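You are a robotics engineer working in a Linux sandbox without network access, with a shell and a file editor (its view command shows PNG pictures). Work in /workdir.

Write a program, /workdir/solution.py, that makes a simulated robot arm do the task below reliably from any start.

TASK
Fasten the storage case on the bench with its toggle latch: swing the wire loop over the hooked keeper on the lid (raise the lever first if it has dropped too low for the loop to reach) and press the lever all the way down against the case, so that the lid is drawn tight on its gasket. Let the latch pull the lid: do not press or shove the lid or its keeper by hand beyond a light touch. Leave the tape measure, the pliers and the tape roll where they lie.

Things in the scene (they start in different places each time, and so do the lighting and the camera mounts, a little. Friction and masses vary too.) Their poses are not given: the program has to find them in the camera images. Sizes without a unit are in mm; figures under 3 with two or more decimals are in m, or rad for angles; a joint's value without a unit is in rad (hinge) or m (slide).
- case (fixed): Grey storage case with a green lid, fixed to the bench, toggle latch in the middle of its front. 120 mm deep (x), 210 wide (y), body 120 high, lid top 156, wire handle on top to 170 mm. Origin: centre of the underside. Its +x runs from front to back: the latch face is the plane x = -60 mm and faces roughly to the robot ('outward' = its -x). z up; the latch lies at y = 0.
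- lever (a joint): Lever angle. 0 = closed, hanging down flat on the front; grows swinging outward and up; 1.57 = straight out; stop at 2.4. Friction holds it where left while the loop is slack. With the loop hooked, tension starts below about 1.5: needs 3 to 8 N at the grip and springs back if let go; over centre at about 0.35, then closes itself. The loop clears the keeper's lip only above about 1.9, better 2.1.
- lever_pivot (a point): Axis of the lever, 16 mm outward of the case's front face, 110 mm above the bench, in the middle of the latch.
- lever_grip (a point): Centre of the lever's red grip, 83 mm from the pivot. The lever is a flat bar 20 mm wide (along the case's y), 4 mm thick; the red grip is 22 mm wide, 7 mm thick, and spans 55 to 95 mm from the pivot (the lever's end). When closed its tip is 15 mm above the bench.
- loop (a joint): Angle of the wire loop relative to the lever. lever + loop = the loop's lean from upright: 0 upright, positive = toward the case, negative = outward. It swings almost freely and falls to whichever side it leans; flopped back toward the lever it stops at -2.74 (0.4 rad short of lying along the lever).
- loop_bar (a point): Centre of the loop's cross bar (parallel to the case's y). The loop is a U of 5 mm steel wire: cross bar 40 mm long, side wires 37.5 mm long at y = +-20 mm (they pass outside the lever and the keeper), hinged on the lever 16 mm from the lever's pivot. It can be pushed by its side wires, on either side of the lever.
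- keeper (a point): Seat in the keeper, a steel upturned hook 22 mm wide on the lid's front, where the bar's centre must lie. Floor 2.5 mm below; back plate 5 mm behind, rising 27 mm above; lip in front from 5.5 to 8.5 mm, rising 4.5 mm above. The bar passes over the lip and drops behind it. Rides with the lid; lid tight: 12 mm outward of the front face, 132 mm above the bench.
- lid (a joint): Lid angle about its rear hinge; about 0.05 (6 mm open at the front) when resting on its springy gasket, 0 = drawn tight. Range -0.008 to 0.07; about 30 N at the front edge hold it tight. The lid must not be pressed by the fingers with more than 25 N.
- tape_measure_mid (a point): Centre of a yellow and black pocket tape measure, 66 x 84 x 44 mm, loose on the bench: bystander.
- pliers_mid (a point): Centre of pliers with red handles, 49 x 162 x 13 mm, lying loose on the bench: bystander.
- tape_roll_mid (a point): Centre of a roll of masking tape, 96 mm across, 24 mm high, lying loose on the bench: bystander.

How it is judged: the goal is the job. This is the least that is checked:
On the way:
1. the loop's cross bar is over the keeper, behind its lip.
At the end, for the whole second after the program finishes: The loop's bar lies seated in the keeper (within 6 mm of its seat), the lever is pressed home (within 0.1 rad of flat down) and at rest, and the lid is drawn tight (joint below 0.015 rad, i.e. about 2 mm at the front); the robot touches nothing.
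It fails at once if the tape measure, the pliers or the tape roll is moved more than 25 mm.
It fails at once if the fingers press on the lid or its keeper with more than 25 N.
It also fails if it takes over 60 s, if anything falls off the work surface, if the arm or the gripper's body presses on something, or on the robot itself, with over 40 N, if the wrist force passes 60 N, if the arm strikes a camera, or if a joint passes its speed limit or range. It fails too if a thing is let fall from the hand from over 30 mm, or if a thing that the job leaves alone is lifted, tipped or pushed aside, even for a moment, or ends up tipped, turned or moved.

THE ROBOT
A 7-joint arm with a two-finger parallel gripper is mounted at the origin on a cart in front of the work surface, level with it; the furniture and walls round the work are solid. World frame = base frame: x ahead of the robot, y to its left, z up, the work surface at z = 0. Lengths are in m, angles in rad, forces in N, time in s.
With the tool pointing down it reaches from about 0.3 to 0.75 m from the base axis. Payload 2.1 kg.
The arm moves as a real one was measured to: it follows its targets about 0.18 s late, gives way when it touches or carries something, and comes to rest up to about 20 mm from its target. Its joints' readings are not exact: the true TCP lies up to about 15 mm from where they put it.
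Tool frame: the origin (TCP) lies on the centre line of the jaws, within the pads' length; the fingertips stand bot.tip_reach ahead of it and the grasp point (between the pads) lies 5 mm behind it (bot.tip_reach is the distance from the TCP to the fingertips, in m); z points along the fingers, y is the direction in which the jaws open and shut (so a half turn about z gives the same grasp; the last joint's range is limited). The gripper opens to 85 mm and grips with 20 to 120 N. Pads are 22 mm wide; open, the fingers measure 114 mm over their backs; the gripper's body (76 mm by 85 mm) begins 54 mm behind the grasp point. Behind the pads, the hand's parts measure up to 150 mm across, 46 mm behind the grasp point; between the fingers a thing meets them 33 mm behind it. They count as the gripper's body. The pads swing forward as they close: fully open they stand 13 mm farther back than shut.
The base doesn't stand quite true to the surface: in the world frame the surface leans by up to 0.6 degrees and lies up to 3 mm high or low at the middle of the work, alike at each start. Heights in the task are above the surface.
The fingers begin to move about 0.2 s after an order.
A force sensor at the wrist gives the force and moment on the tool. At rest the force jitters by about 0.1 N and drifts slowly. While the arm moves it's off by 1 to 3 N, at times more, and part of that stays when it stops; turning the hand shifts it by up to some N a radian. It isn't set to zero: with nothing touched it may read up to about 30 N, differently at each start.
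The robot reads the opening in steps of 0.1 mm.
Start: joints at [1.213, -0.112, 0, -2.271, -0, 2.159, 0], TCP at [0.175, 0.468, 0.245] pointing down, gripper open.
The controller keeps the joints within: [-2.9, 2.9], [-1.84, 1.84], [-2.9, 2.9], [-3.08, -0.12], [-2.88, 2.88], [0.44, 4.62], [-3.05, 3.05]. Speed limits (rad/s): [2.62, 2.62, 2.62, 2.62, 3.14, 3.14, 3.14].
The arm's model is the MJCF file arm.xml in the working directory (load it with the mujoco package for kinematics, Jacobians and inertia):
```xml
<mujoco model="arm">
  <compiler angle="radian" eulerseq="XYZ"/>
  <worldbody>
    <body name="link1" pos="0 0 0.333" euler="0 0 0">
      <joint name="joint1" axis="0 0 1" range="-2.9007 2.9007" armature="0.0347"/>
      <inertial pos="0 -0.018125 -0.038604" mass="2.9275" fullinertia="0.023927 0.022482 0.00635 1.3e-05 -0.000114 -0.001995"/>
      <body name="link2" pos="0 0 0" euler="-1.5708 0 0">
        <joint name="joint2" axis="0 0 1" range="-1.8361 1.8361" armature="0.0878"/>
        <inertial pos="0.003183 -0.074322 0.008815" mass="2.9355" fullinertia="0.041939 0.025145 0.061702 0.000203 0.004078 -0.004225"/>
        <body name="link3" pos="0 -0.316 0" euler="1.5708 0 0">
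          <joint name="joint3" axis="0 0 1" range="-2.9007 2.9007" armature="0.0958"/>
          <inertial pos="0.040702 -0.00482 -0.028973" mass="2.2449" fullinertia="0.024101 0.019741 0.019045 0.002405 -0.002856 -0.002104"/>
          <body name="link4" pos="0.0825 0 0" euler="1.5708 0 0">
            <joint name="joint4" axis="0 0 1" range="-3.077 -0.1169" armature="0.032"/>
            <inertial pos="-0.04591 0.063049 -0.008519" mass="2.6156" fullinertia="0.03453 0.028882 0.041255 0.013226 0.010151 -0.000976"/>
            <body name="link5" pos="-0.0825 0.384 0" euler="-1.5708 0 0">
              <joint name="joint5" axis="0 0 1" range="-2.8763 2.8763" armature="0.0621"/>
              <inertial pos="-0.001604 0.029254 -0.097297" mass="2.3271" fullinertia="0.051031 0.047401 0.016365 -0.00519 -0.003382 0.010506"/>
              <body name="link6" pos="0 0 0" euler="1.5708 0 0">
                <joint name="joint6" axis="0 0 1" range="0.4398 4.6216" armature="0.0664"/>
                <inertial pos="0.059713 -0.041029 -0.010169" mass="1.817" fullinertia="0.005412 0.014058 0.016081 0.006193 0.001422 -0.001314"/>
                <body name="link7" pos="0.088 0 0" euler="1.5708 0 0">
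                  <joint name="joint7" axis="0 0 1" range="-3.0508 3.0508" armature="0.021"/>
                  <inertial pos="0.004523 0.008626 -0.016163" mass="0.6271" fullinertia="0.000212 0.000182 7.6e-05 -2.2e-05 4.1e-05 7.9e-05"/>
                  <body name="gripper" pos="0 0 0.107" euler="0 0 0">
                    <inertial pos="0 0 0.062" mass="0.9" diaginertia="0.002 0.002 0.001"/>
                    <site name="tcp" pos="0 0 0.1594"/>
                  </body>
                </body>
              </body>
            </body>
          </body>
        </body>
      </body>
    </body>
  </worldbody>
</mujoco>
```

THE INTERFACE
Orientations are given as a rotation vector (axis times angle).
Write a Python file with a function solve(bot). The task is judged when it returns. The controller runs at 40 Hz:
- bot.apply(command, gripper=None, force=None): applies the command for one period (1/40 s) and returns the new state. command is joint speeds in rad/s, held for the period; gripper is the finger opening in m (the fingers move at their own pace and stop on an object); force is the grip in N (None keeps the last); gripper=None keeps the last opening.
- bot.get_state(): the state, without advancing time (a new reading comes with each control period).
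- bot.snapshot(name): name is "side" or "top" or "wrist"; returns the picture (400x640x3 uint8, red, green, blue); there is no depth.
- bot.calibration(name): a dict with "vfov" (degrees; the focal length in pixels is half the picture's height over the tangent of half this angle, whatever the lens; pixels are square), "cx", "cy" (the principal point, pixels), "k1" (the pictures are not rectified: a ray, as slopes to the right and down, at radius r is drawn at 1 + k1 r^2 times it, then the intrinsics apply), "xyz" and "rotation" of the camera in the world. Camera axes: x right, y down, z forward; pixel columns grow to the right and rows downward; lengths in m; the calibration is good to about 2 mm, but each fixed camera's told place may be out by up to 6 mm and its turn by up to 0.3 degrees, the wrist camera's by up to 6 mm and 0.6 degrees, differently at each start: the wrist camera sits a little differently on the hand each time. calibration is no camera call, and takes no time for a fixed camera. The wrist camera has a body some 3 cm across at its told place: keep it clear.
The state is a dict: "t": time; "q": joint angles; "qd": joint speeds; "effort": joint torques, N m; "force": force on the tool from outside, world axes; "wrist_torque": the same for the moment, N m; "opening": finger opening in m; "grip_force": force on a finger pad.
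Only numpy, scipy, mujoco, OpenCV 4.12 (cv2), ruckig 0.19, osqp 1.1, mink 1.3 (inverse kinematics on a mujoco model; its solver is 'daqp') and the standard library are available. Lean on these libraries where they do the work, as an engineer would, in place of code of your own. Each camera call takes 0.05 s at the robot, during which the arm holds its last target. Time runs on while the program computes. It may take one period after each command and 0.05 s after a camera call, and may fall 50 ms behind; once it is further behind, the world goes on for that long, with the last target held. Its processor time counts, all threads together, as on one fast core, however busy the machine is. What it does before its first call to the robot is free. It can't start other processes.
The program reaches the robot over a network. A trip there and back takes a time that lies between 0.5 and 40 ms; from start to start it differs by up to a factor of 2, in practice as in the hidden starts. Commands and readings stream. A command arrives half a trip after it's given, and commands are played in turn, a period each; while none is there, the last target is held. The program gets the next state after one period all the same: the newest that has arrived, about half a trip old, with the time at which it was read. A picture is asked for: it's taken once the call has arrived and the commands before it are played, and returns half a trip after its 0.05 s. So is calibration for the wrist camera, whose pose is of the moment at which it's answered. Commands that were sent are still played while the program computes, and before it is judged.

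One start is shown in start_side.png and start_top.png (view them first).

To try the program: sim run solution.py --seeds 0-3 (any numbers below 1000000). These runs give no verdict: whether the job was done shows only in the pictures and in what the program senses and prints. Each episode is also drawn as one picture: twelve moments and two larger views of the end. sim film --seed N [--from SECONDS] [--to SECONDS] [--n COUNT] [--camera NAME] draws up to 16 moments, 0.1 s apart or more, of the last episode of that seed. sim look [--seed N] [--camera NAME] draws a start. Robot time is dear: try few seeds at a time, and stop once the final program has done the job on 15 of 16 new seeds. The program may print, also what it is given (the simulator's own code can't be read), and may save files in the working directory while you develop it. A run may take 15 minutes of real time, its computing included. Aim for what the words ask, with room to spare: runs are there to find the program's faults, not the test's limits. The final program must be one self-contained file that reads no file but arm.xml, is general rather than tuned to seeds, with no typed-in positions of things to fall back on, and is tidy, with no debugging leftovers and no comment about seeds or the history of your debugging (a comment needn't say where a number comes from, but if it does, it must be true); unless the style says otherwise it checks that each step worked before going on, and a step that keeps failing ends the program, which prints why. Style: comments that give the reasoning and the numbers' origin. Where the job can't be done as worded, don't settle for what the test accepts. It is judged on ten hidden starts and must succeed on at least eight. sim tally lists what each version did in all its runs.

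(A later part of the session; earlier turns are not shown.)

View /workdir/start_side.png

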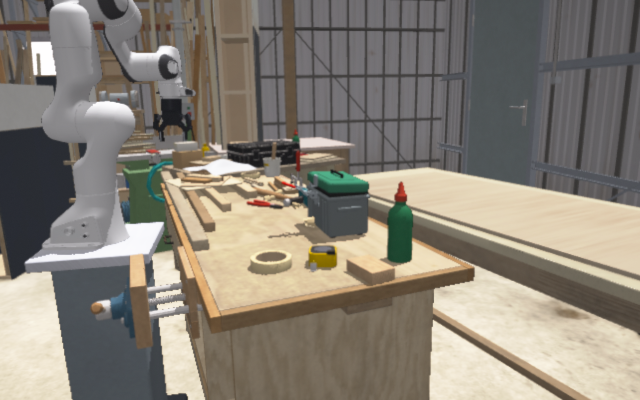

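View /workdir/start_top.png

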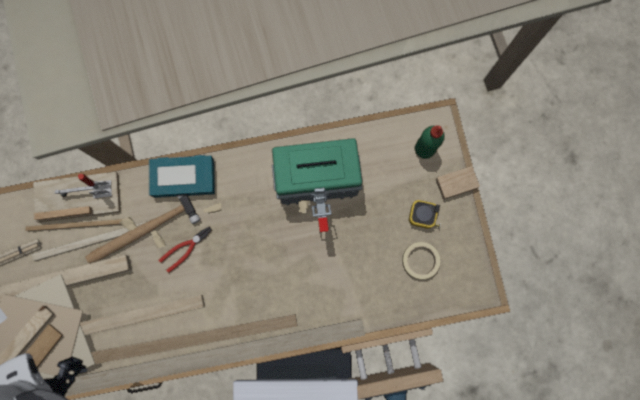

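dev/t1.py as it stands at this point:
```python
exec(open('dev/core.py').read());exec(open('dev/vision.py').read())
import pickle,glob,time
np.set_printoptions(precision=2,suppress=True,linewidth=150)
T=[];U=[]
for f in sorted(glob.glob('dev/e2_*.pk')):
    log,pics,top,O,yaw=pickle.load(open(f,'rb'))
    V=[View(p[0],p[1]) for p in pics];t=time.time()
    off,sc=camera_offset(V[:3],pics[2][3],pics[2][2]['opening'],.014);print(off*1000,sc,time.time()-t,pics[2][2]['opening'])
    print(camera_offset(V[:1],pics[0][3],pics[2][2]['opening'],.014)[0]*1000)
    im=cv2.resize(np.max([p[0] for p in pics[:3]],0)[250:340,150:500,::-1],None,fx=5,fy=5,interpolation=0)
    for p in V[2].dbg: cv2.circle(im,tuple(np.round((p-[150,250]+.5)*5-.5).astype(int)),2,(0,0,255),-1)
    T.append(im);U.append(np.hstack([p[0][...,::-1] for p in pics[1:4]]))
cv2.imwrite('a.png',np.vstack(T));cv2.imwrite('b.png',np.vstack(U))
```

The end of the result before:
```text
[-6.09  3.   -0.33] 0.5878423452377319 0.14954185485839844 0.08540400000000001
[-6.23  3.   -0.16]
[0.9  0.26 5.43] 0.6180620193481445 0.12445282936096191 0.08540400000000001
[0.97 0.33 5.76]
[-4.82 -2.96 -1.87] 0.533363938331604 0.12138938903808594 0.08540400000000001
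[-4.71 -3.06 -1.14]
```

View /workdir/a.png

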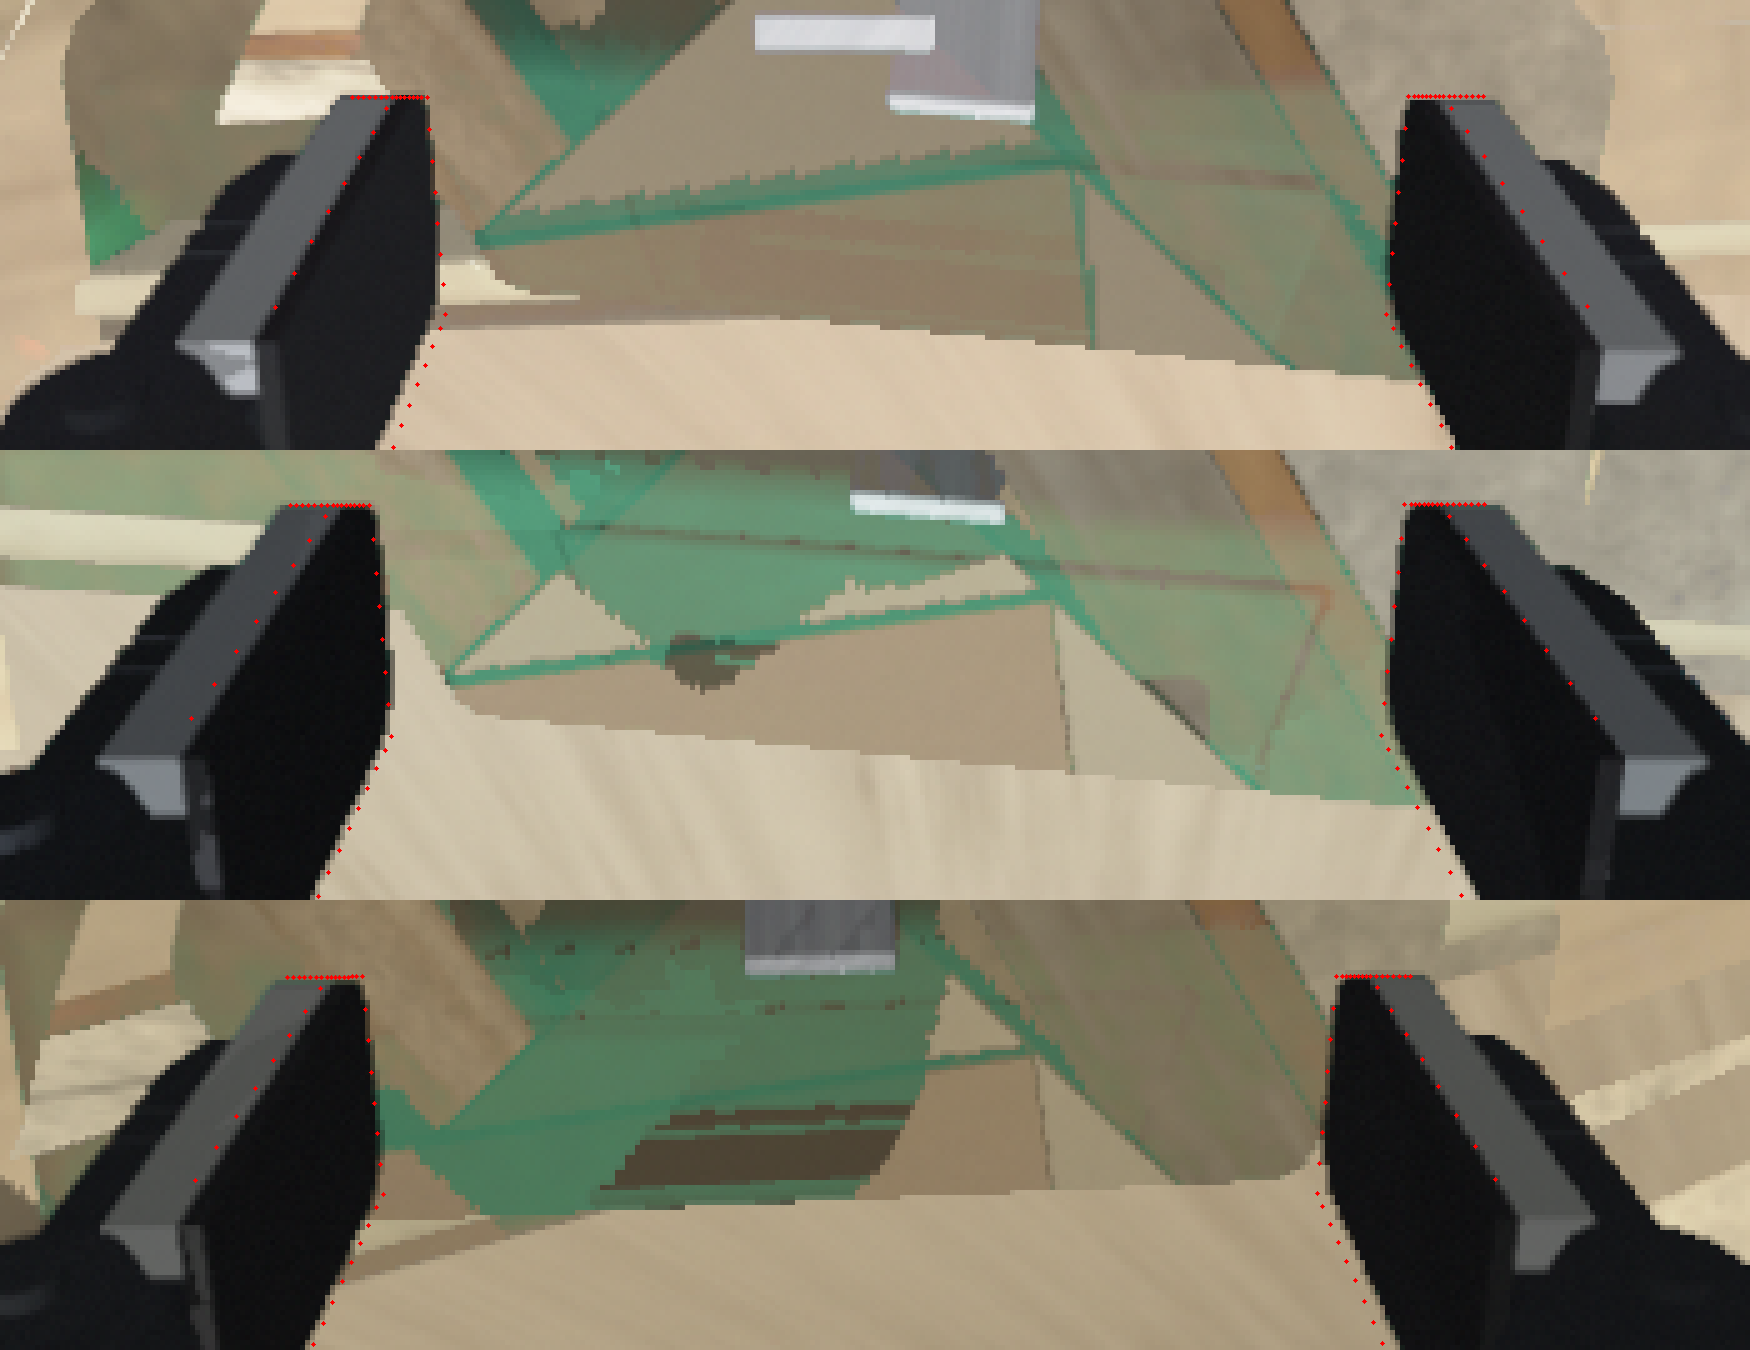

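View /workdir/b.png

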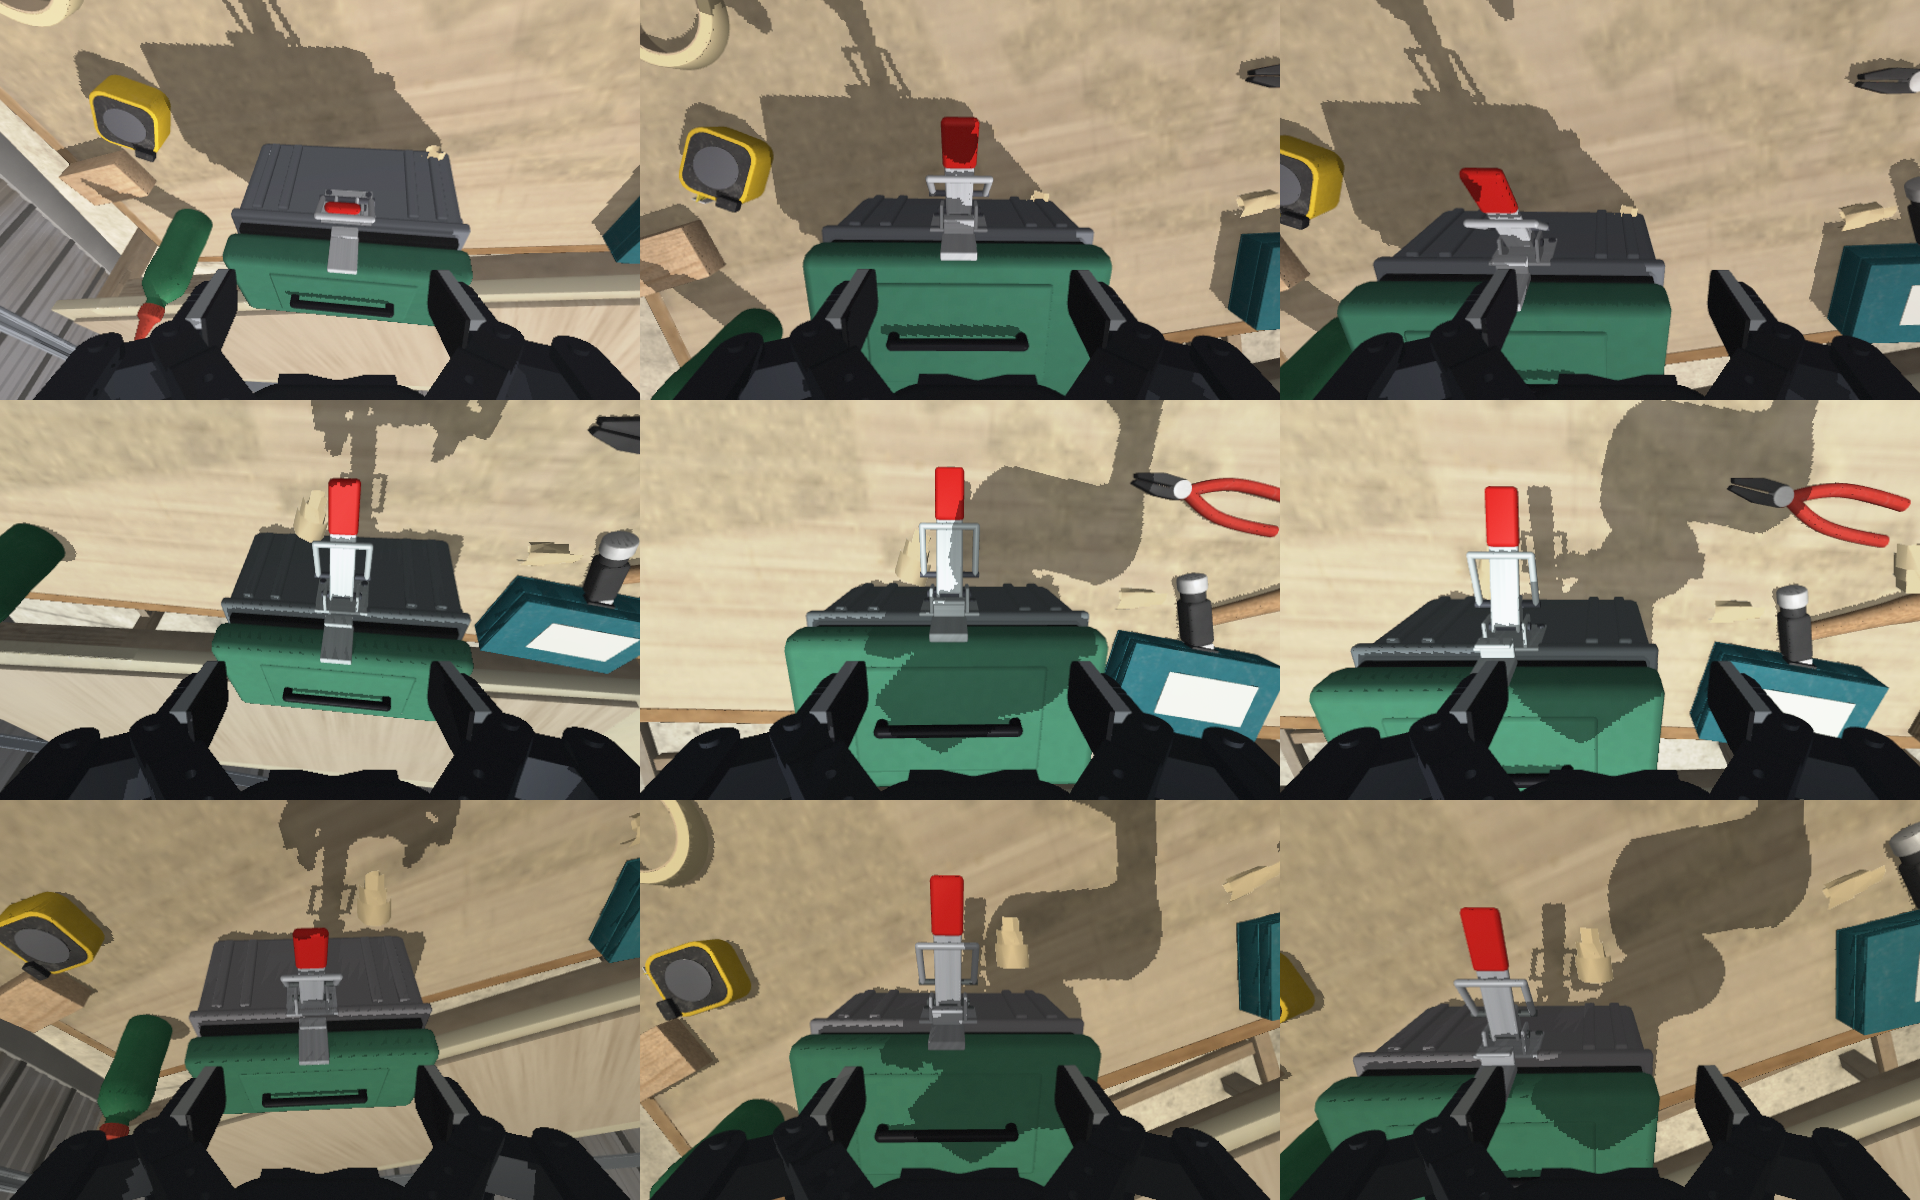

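```bash
cd /workdir; cat >> dev/vision.py <<'E'


def find_case(view):
    """Rough latch frame from the lid's top as the top camera sees it."""
    for outline in outlines(view.is_green, 1000):
        points = view.on_plane(outline, 153 * MM)[:, :2] / MM
        centre, size, angle = cv2.minAreaRect(points.astype(np.float32))
        if abs(max(size) - 210) < 25 and abs(min(size) - 120) < 25:
            yaw = np.radians(angle + (90 if size[0] > size[1] else 0))
            yaw = (yaw + np.pi / 2) % np.pi - np.pi / 2     # the front faces the robot
            rotation = rot("z", yaw + np.pi)
            return Latch(np.r_[centre, 0] * MM + rotation[:, 0] * 60 * MM, rotation)
    raise StepFailed("no green lid of the right size in the top camera's picture")


def latch_outlines(view, latch):
    """Outline pixels of the red grip and of the green lid in a wrist picture."""
    sweep = view.project(latch.world([on_lever([75 * MM, 0, 0], a) for a in np.linspace(0, 2.4, 25)]))
    reds = outlines(view.is_red, 80)
    gaps = [np.linalg.norm(sweep - c.mean(0), axis=1).min() for c in reds]
    if not reds or min(gaps) > 50:
        raise StepFailed("the red grip is not in the wrist camera's picture")
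    grip = sharpen(reds[np.argmin(gaps)], view.red)
    shape = view.project(latch.world(on_lid(LID, latch.lid)))
    lid = [sharpen(c, view.green) for c in outlines(view.is_green, 300)
           if hull_distance(c.mean(0)[None], shape)[0] < 10]
    if not lid:
        raise StepFailed("the green lid is not in the wrist camera's picture")
    lid = np.vstack(lid)
    (left, top), (right, _) = view.fingertips
    clear = (lid[:, 1] < top - 6) | ((lid[:, 0] > left + 20) & (lid[:, 0] < right - 20) & (lid[:, 1] < top + 15))
    return grip[::2], lid[clear][::2]


def misfit(view, seen, latch):
    """Pixel distances of the seen outlines from the model's: (grip, lid)."""
    def distance(pixels, shape):
        return hull_distance(pixels, view.project(latch.world(shape)))
    grip, lid = seen
    return (distance(grip, on_lever(GRIP, latch.lever)),
            np.maximum(distance(lid, on_lid(LID, latch.lid)), -distance(lid, on_lid(BACK_PLATE, latch.lid))))


def fit_latch(views, guess):
    seen = [latch_outlines(v, guess) for v in views]

    def model(x):
        turn = Rotation.from_rotvec(x[3:6]).as_matrix()
        pivot = guess.world(PIVOT) + x[:3]
        return Latch(pivot - turn @ guess.rotation @ PIVOT, turn @ guess.rotation, x[6])

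    def residuals(x):
        latch = model(x)
        return np.concatenate([r for v, s in zip(views, seen) for r in misfit(v, s, latch)] + [x[3:5] / 0.01]*3)

    def scan(x):
        def cost(angle):
            latch = model(np.r_[x[:6], angle])
            return sum(np.sum((v.project(latch.world(on_lever([75 * MM, 0, 0], angle))) - s[0].mean(0)) ** 2) for v, s in zip(views, seen))
        return min(np.arange(0, 2.41, 0.1), key=cost)

    x = np.zeros(7)
    x[6] = scan(x)
    for loss, scale in (("soft_l1", 3), ("cauchy", 1)):
        x = least_squares(residuals, x, loss=loss, f_scale=scale, x_scale=[MM] * 3 + [0.01] * 4,
                          ftol=1e-4, max_nfev=25).x
    return model(x), np.mean(np.abs(residuals(x)) < 1.5)
E
cat > dev/t2.py <<'E'
exec(open('dev/core.py').read());exec(open('dev/vision.py').read())
import pickle,glob,time
np.set_printoptions(precision=2,suppress=True,linewidth=150)
D=[]
for f in sorted(glob.glob('dev/e2_*.pk')):
    log,pics,top,O,yaw=pickle.load(open(f,'rb'))
    V=[View(p[0],p[1]) for p in pics]
    off,sc=camera_offset(V[:3],pics[2][3],pics[2][2]['opening'],.014)
    for v,p in zip(V,pics):
        t,R=p[3];v.position+=R@off;v.fingertips=v.project(t+np.array([[-.011,.0425,.001],[-.011,-.0425,.001]])@R.T)
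    g=find_case(View(top[1],top[0]));t=time.time()
    L,q=fit_latch(V[1:3],g);print(g.origin*1e3,g.yaw,(L.origin-g.origin)*1e3,L.yaw,L.rotation[:2,2],L.lever,q,time.time()-t)
    L,q=fit_latch(V[1:],g);D.append((V[1:],[latch_outlines(v,L) for v in V[1:]],L))
def mk(x,L):return Latch(L.origin+x[:3]*MM,Rotation.from_rotvec(x[3:6]*.01).as_matrix()@L.rotation,L.lever+x[6]*.01)
def res(x):
    global LID,GRIP,BACK_PLATE
    LID=rounded_box((-120-x[0],-x[1],x[2]),(x[0],x[1],156),x[3]);GRIP=rounded_box((x[4],-x[8],-3.5+x[9]),(x[10],x[8],3.5+x[9]),x[5]);BACK_PLATE=rounded_box((x[6],-11,129.5),(7,11,159+x[7]),0)
    return np.concatenate([r for i,(V,S,L) in enumerate(D) for v,s in zip(V,S) for r in misfit(v,s,mk(x[11+7*i:18+7*i],L))])
r=least_squares(res,np.r_[0,105,122,8,55,2.5,4,0,11,0,95,np.zeros(21)],loss='cauchy',f_scale=.7,diff_step=None,max_nfev=40)
print(r.x[:11],'\n',r.x[11:].reshape(3,7),np.median(abs(r.fun)));res(r.x)
T=[]
for i,(V,S,L) in enumerate(D):
    L=mk(r.x[11+7*i:18+7*i],L);row=[]
    for v,s in list(zip(V,S))[:2]:
        im=cv2.resize(v.image[60:320,140:490,::-1].astype('u1'),None,fx=2.7,fy=2.7,interpolation=2);tr=lambda p:np.round((p-[140,60]+.5)*2.7-.5).astype(np.int32)
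        for sh in (on_lever(GRIP,L.lever),on_lid(LID,.05),on_lid(BACK_PLATE,.05)): cv2.polylines(im,[cv2.convexHull(tr(v.project(L.world(sh))))],1,(0,255,255))
        for p in np.vstack(s): cv2.circle(im,tuple(tr(p)),1,(255,0,0),-1)
        H=on_lever([.016,0,0],L.lever);ph=L.lever-2.74;B=H+.0375*np.array([-np.sin(ph),0,np.cos(ph)]);y=np.array([0,.02,0])
        cv2.polylines(im,[tr(v.project(L.world([H+y,B+y,B-y,H-y])))],0,(255,0,255))
        row.append(im)
    T.append(np.hstack(row))
cv2.imwrite('a.png',np.vstack(T))
E
OMP_NUM_THREADS=1 python dev/t2.py
```

View /workdir/a.png

```text
[ 583.9  -111.67    0.  ] -0.013177720547875483 [22.47 -6.81 15.99] -0.027946306018797287 [-0.09  0.01] 2.3185299179759076 0.7245762711864406 0.1475675106048584
[631.35  20.19   0.  ] 0.22304654899967233 [ 3.2  -8.1  16.35] 0.21691239924506495 [-0.    0.01] 1.2480515882792638 0.6892655367231638 0.11698365211486816
[647.33 -95.58   0.  ] -0.21246006754768768 [ 10.97 -12.13  15.04] -0.2164248288925172 [-0.05  0.02] 1.8476015131540757 0.6963249516441006 0.1181039810180664
[ -7.59  98.96 131.    -3.13  52.21   2.7   -3.05   0.43  10.4    3.55  90.88] 
 [[-11.21   0.64  -3.12   0.09   6.09  -0.21  -5.68]
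 [  4.28   1.08  -2.76   1.41  -5.52   0.02   7.56]
 [ -4.55  -0.08  -2.5    0.22   0.82  -0.21  -2.53]] 0.3773319895707914
```

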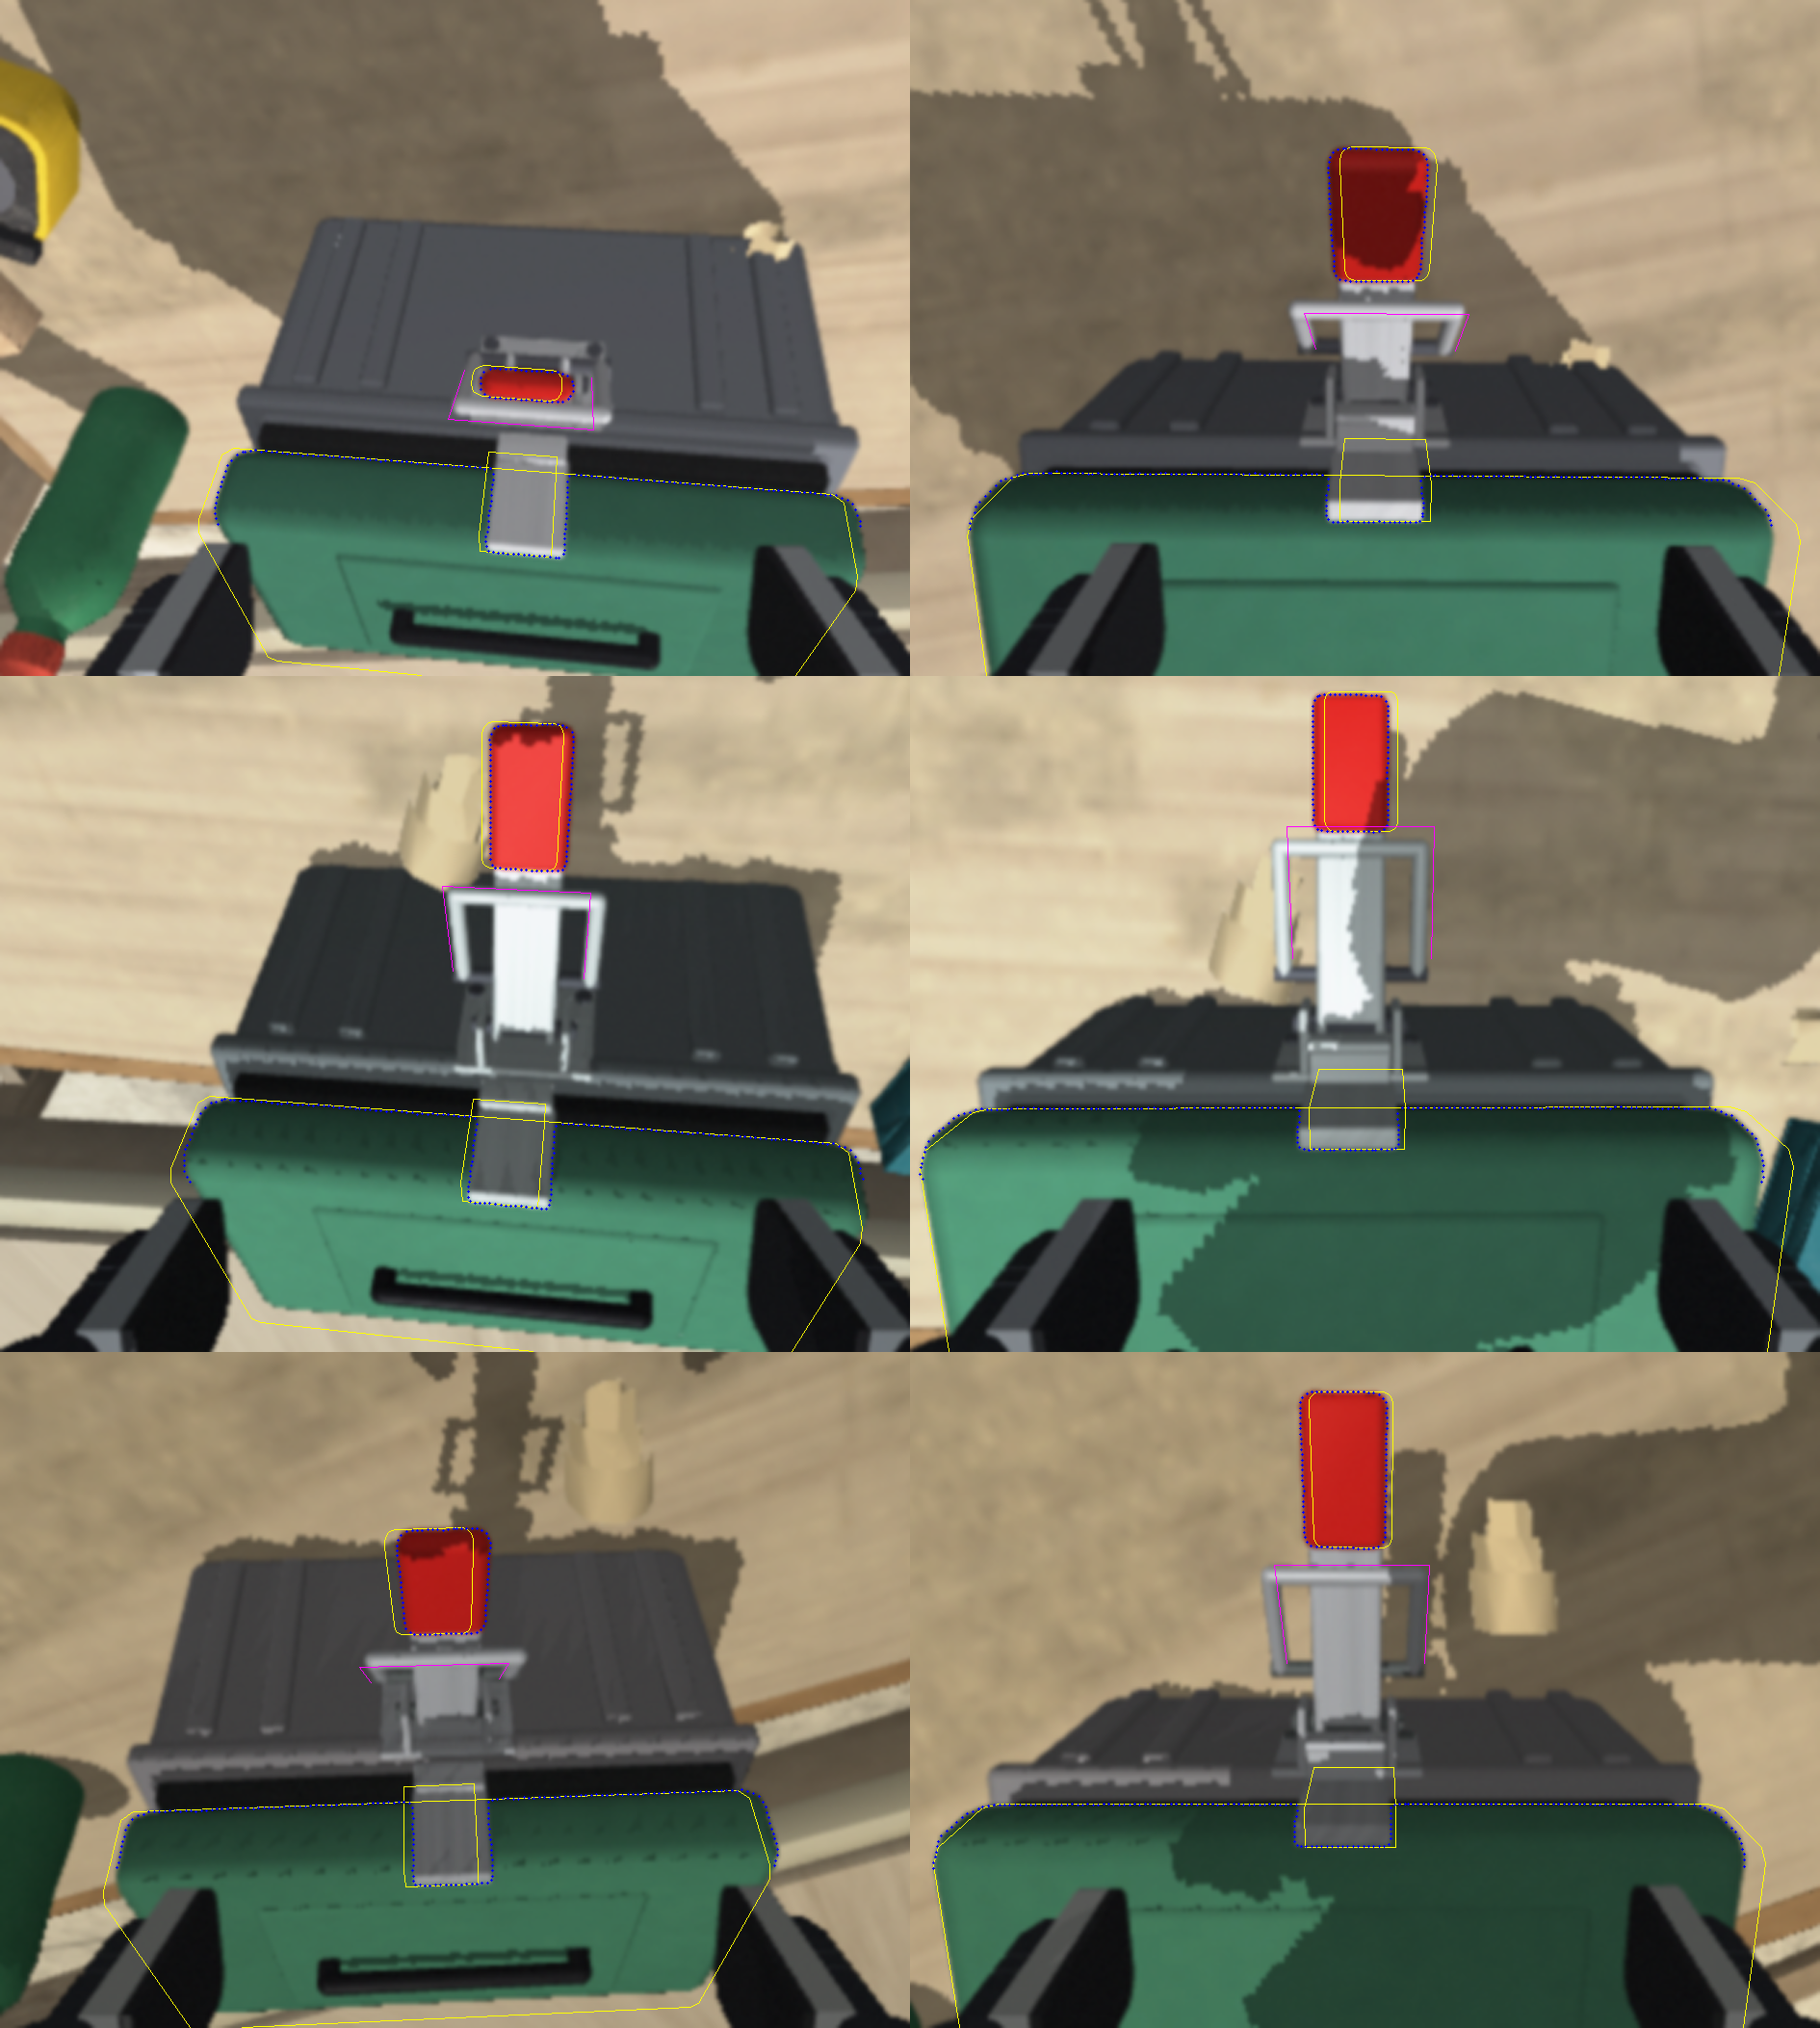

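```bash
cd /workdir; cat > dev/t3.py <<'E'
exec(open('dev/t2.py').read().split('def mk(')[0])
def mk(x,L,th):
    R=Rotation.from_rotvec(x[3:6]*.01).as_matrix()@L0(L);return Latch(L.world(PIVOT)+x[:3]*MM-R@PIVOT,R,L.lever+th*.01)
L0=lambda L:rot('z',L.yaw+np.pi)
NG=7
def geo(x):
    global LID,GRIP,BACK_PLATE
    LID=rounded_box((-120-x[0],-x[1],x[2]),(x[0],x[1],156),x[3]);GRIP=rounded_box((55,-11,-3.5),(95,11,3.5),x[4]);BACK_PLATE=rounded_box((x[5],-11,129.5),(7,11,159+x[6]),0)
def res(x):
    geo(x);o=[]
    for i,(V,S,L) in enumerate(D):
        y=x[NG+25*i:NG+25*i+25];P=y[1:].reshape(4,6)
        for v,s,p in zip(V,S,P): o+=misfit(v,s,mk(p,L,y[0]));o.append(p[3:5]*.5);o.append(p[3:]-P[:,3:].mean(0))
    return np.concatenate(o)
x=np.r_[0,105,122,8,2.5,4,0,np.zeros(75)]
for loss,f in (('soft_l1',1),('cauchy',.7)): r=least_squares(res,x,loss=loss,f_scale=f,max_nfev=25);x=r.x
print(x[:NG],np.median(abs(r.fun)));geo(x)
T=[]
for i,(V,S,L) in enumerate(D):
    y=x[NG+25*i:NG+25*i+25];P=y[1:].reshape(4,6);print(L.lever+y[0]*.01);print(P-np.r_[P[1,:3],0,0,0]);row=[]
    log,pics,top,O,yaw=pickle.load(open(sorted(glob.glob('dev/e2_*.pk'))[i],'rb'));print('vs top',(mk(P[1],L,0).origin-O)*1e3)
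    for p in pics[1:]: print(p[2]['q'],p[2]['effort'])
    for v,s,p in list(zip(V,S,P))[:2]:
        M=mk(p,L,y[0])
        im=cv2.resize(v.image[60:320,140:490,::-1].astype('u1'),None,fx=2.5,fy=2.5,interpolation=2);tr=lambda p:np.round((p-[140,60]+.5)*2.5-.5).astype(np.int32)
        for sh in (on_lever(GRIP,M.lever),on_lid(LID,.05),on_lid(BACK_PLATE,.05)): cv2.polylines(im,[cv2.convexHull(tr(v.project(M.world(sh))))],1,(0,255,255))
        H=on_lever([.016,0,0],M.lever);ph=M.lever-2.74;B=H+.0375*np.array([-np.sin(ph),0,np.cos(ph)]);w=np.array([0,.02,0])
        cv2.polylines(im,[tr(v.project(M.world([H+w,B+w,B-w,H-w])))],0,(255,0,255))
        row.append(im)
    T.append(np.hstack(row))
cv2.imwrite('a.png',np.vstack(T))
E
OMP_NUM_THREADS=1 python dev/t3.py
```

View /workdir/a.png

```text
[ 583.9  -111.67    0.  ] -0.013177720547875483 [22.47 -6.81 15.99] -0.027946306018797287 [-0.09  0.01] 2.3185299179759076 0.7245762711864406 0.14149856567382812
[631.35  20.19   0.  ] 0.22304654899967233 [ 3.2  -8.1  16.35] 0.21691239924506495 [-0.    0.01] 1.2480515882792638 0.6892655367231638 0.14279484748840332
[647.33 -95.58   0.  ] -0.21246006754768768 [ 10.97 -12.13  15.04] -0.2164248288925172 [-0.05  0.02] 1.8476015131540757 0.6963249516441006 0.12887835502624512
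[  1.13 107.16 123.58   9.46   3.33   2.78  -0.43] 0.15480817957127613
2.241336111828188
[[ 3.49  5.77  1.96  0.23 -1.34  0.58]
 [ 0.    0.    0.   -0.72  1.78 -0.64]
 [ 2.47  0.54 -1.88 -0.67 -0.79 -0.46]
 [ 3.31  3.85  1.   -0.01 -1.31 -0.1 ]]
vs top [12.07 -9.26  8.87]
[-0.22 -0.33  0.   -2.8   0.    3.07 -0.2 ] [  0.35 -18.16  -0.04  22.19   0.32   3.17  -0.22]
[-0.19  0.15  0.   -1.96  0.    2.11 -0.17] [  0.07 -38.64   0.23  23.31   0.7    2.62  -0.01]
[-0.09  0.02  0.   -2.23 -0.    2.35 -0.07] [ -0.06 -32.83  -0.04  24.03   0.61   2.37  -0.01]
[-0.3  -0.15 -0.   -2.62 -0.    2.92 -0.28] [ -0.81 -24.95  -0.6   22.31   0.59   2.54   0.03]
1.2582881819691358
[[ 2.55  6.03  0.45 -0.64 -0.7  -0.17]
 [ 0.    0.    0.   -1.62  1.54 -0.53]
 [-0.67  1.18  1.12 -0.04 -0.4  -0.  ]
 [ 1.49  4.94 -0.37 -1.6  -0.7  -0.78]]
vs top [  5.99 -13.01  10.33]
[-0.   -0.21 -0.   -2.68  0.    3.07 -0.22] [  0.46 -22.23   0.57  22.09   0.3    3.16  -0.15]
[ 0.03  0.26 -0.   -1.8   0.    2.06 -0.19] [  0.01 -42.56   0.79  23.57   0.73   2.68  -0.06]
[ 0.12  0.12  0.   -2.1   0.    2.32 -0.1 ] [ -0.   -36.47   0.4   24.36   0.6    2.38  -0.07]
[-0.08 -0.04  0.   -2.49  0.    2.9  -0.3 ] [ -0.77 -28.99  -0.56  22.55   0.6    2.54   0.05]
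1.7897515315854482
[[ 2.51  5.63  2.25 -0.45  0.33 -0.33]
 [ 0.    0.    0.   -1.48  0.5  -0.71]
 [ 1.15  1.19  0.09 -0.7  -0.63 -0.02]
 [ 1.85  4.3   1.51 -0.96  0.55 -0.61]]
vs top [  6.28 -13.14   9.4 ]
[-0.14 -0.15  0.   -2.61 -0.    3.07  0.08] [  0.3  -24.65   0.5   22.01   0.16   3.16  -0.54]
[-0.15  0.34  0.   -1.7   0.    2.03  0.07] [ -1.29 -44.96  -0.26  23.67   0.6    2.7   -0.2 ]
[-0.05  0.23  0.   -1.94  0.    2.28  0.16] [ -0.36 -40.27   0.25  24.2    0.57   2.33  -0.22]
[-0.22 -0.02  0.   -2.47  0.    2.9  -0.01] [ -0.87 -29.29  -0.52  22.81   0.61   2.48   0.08]
```

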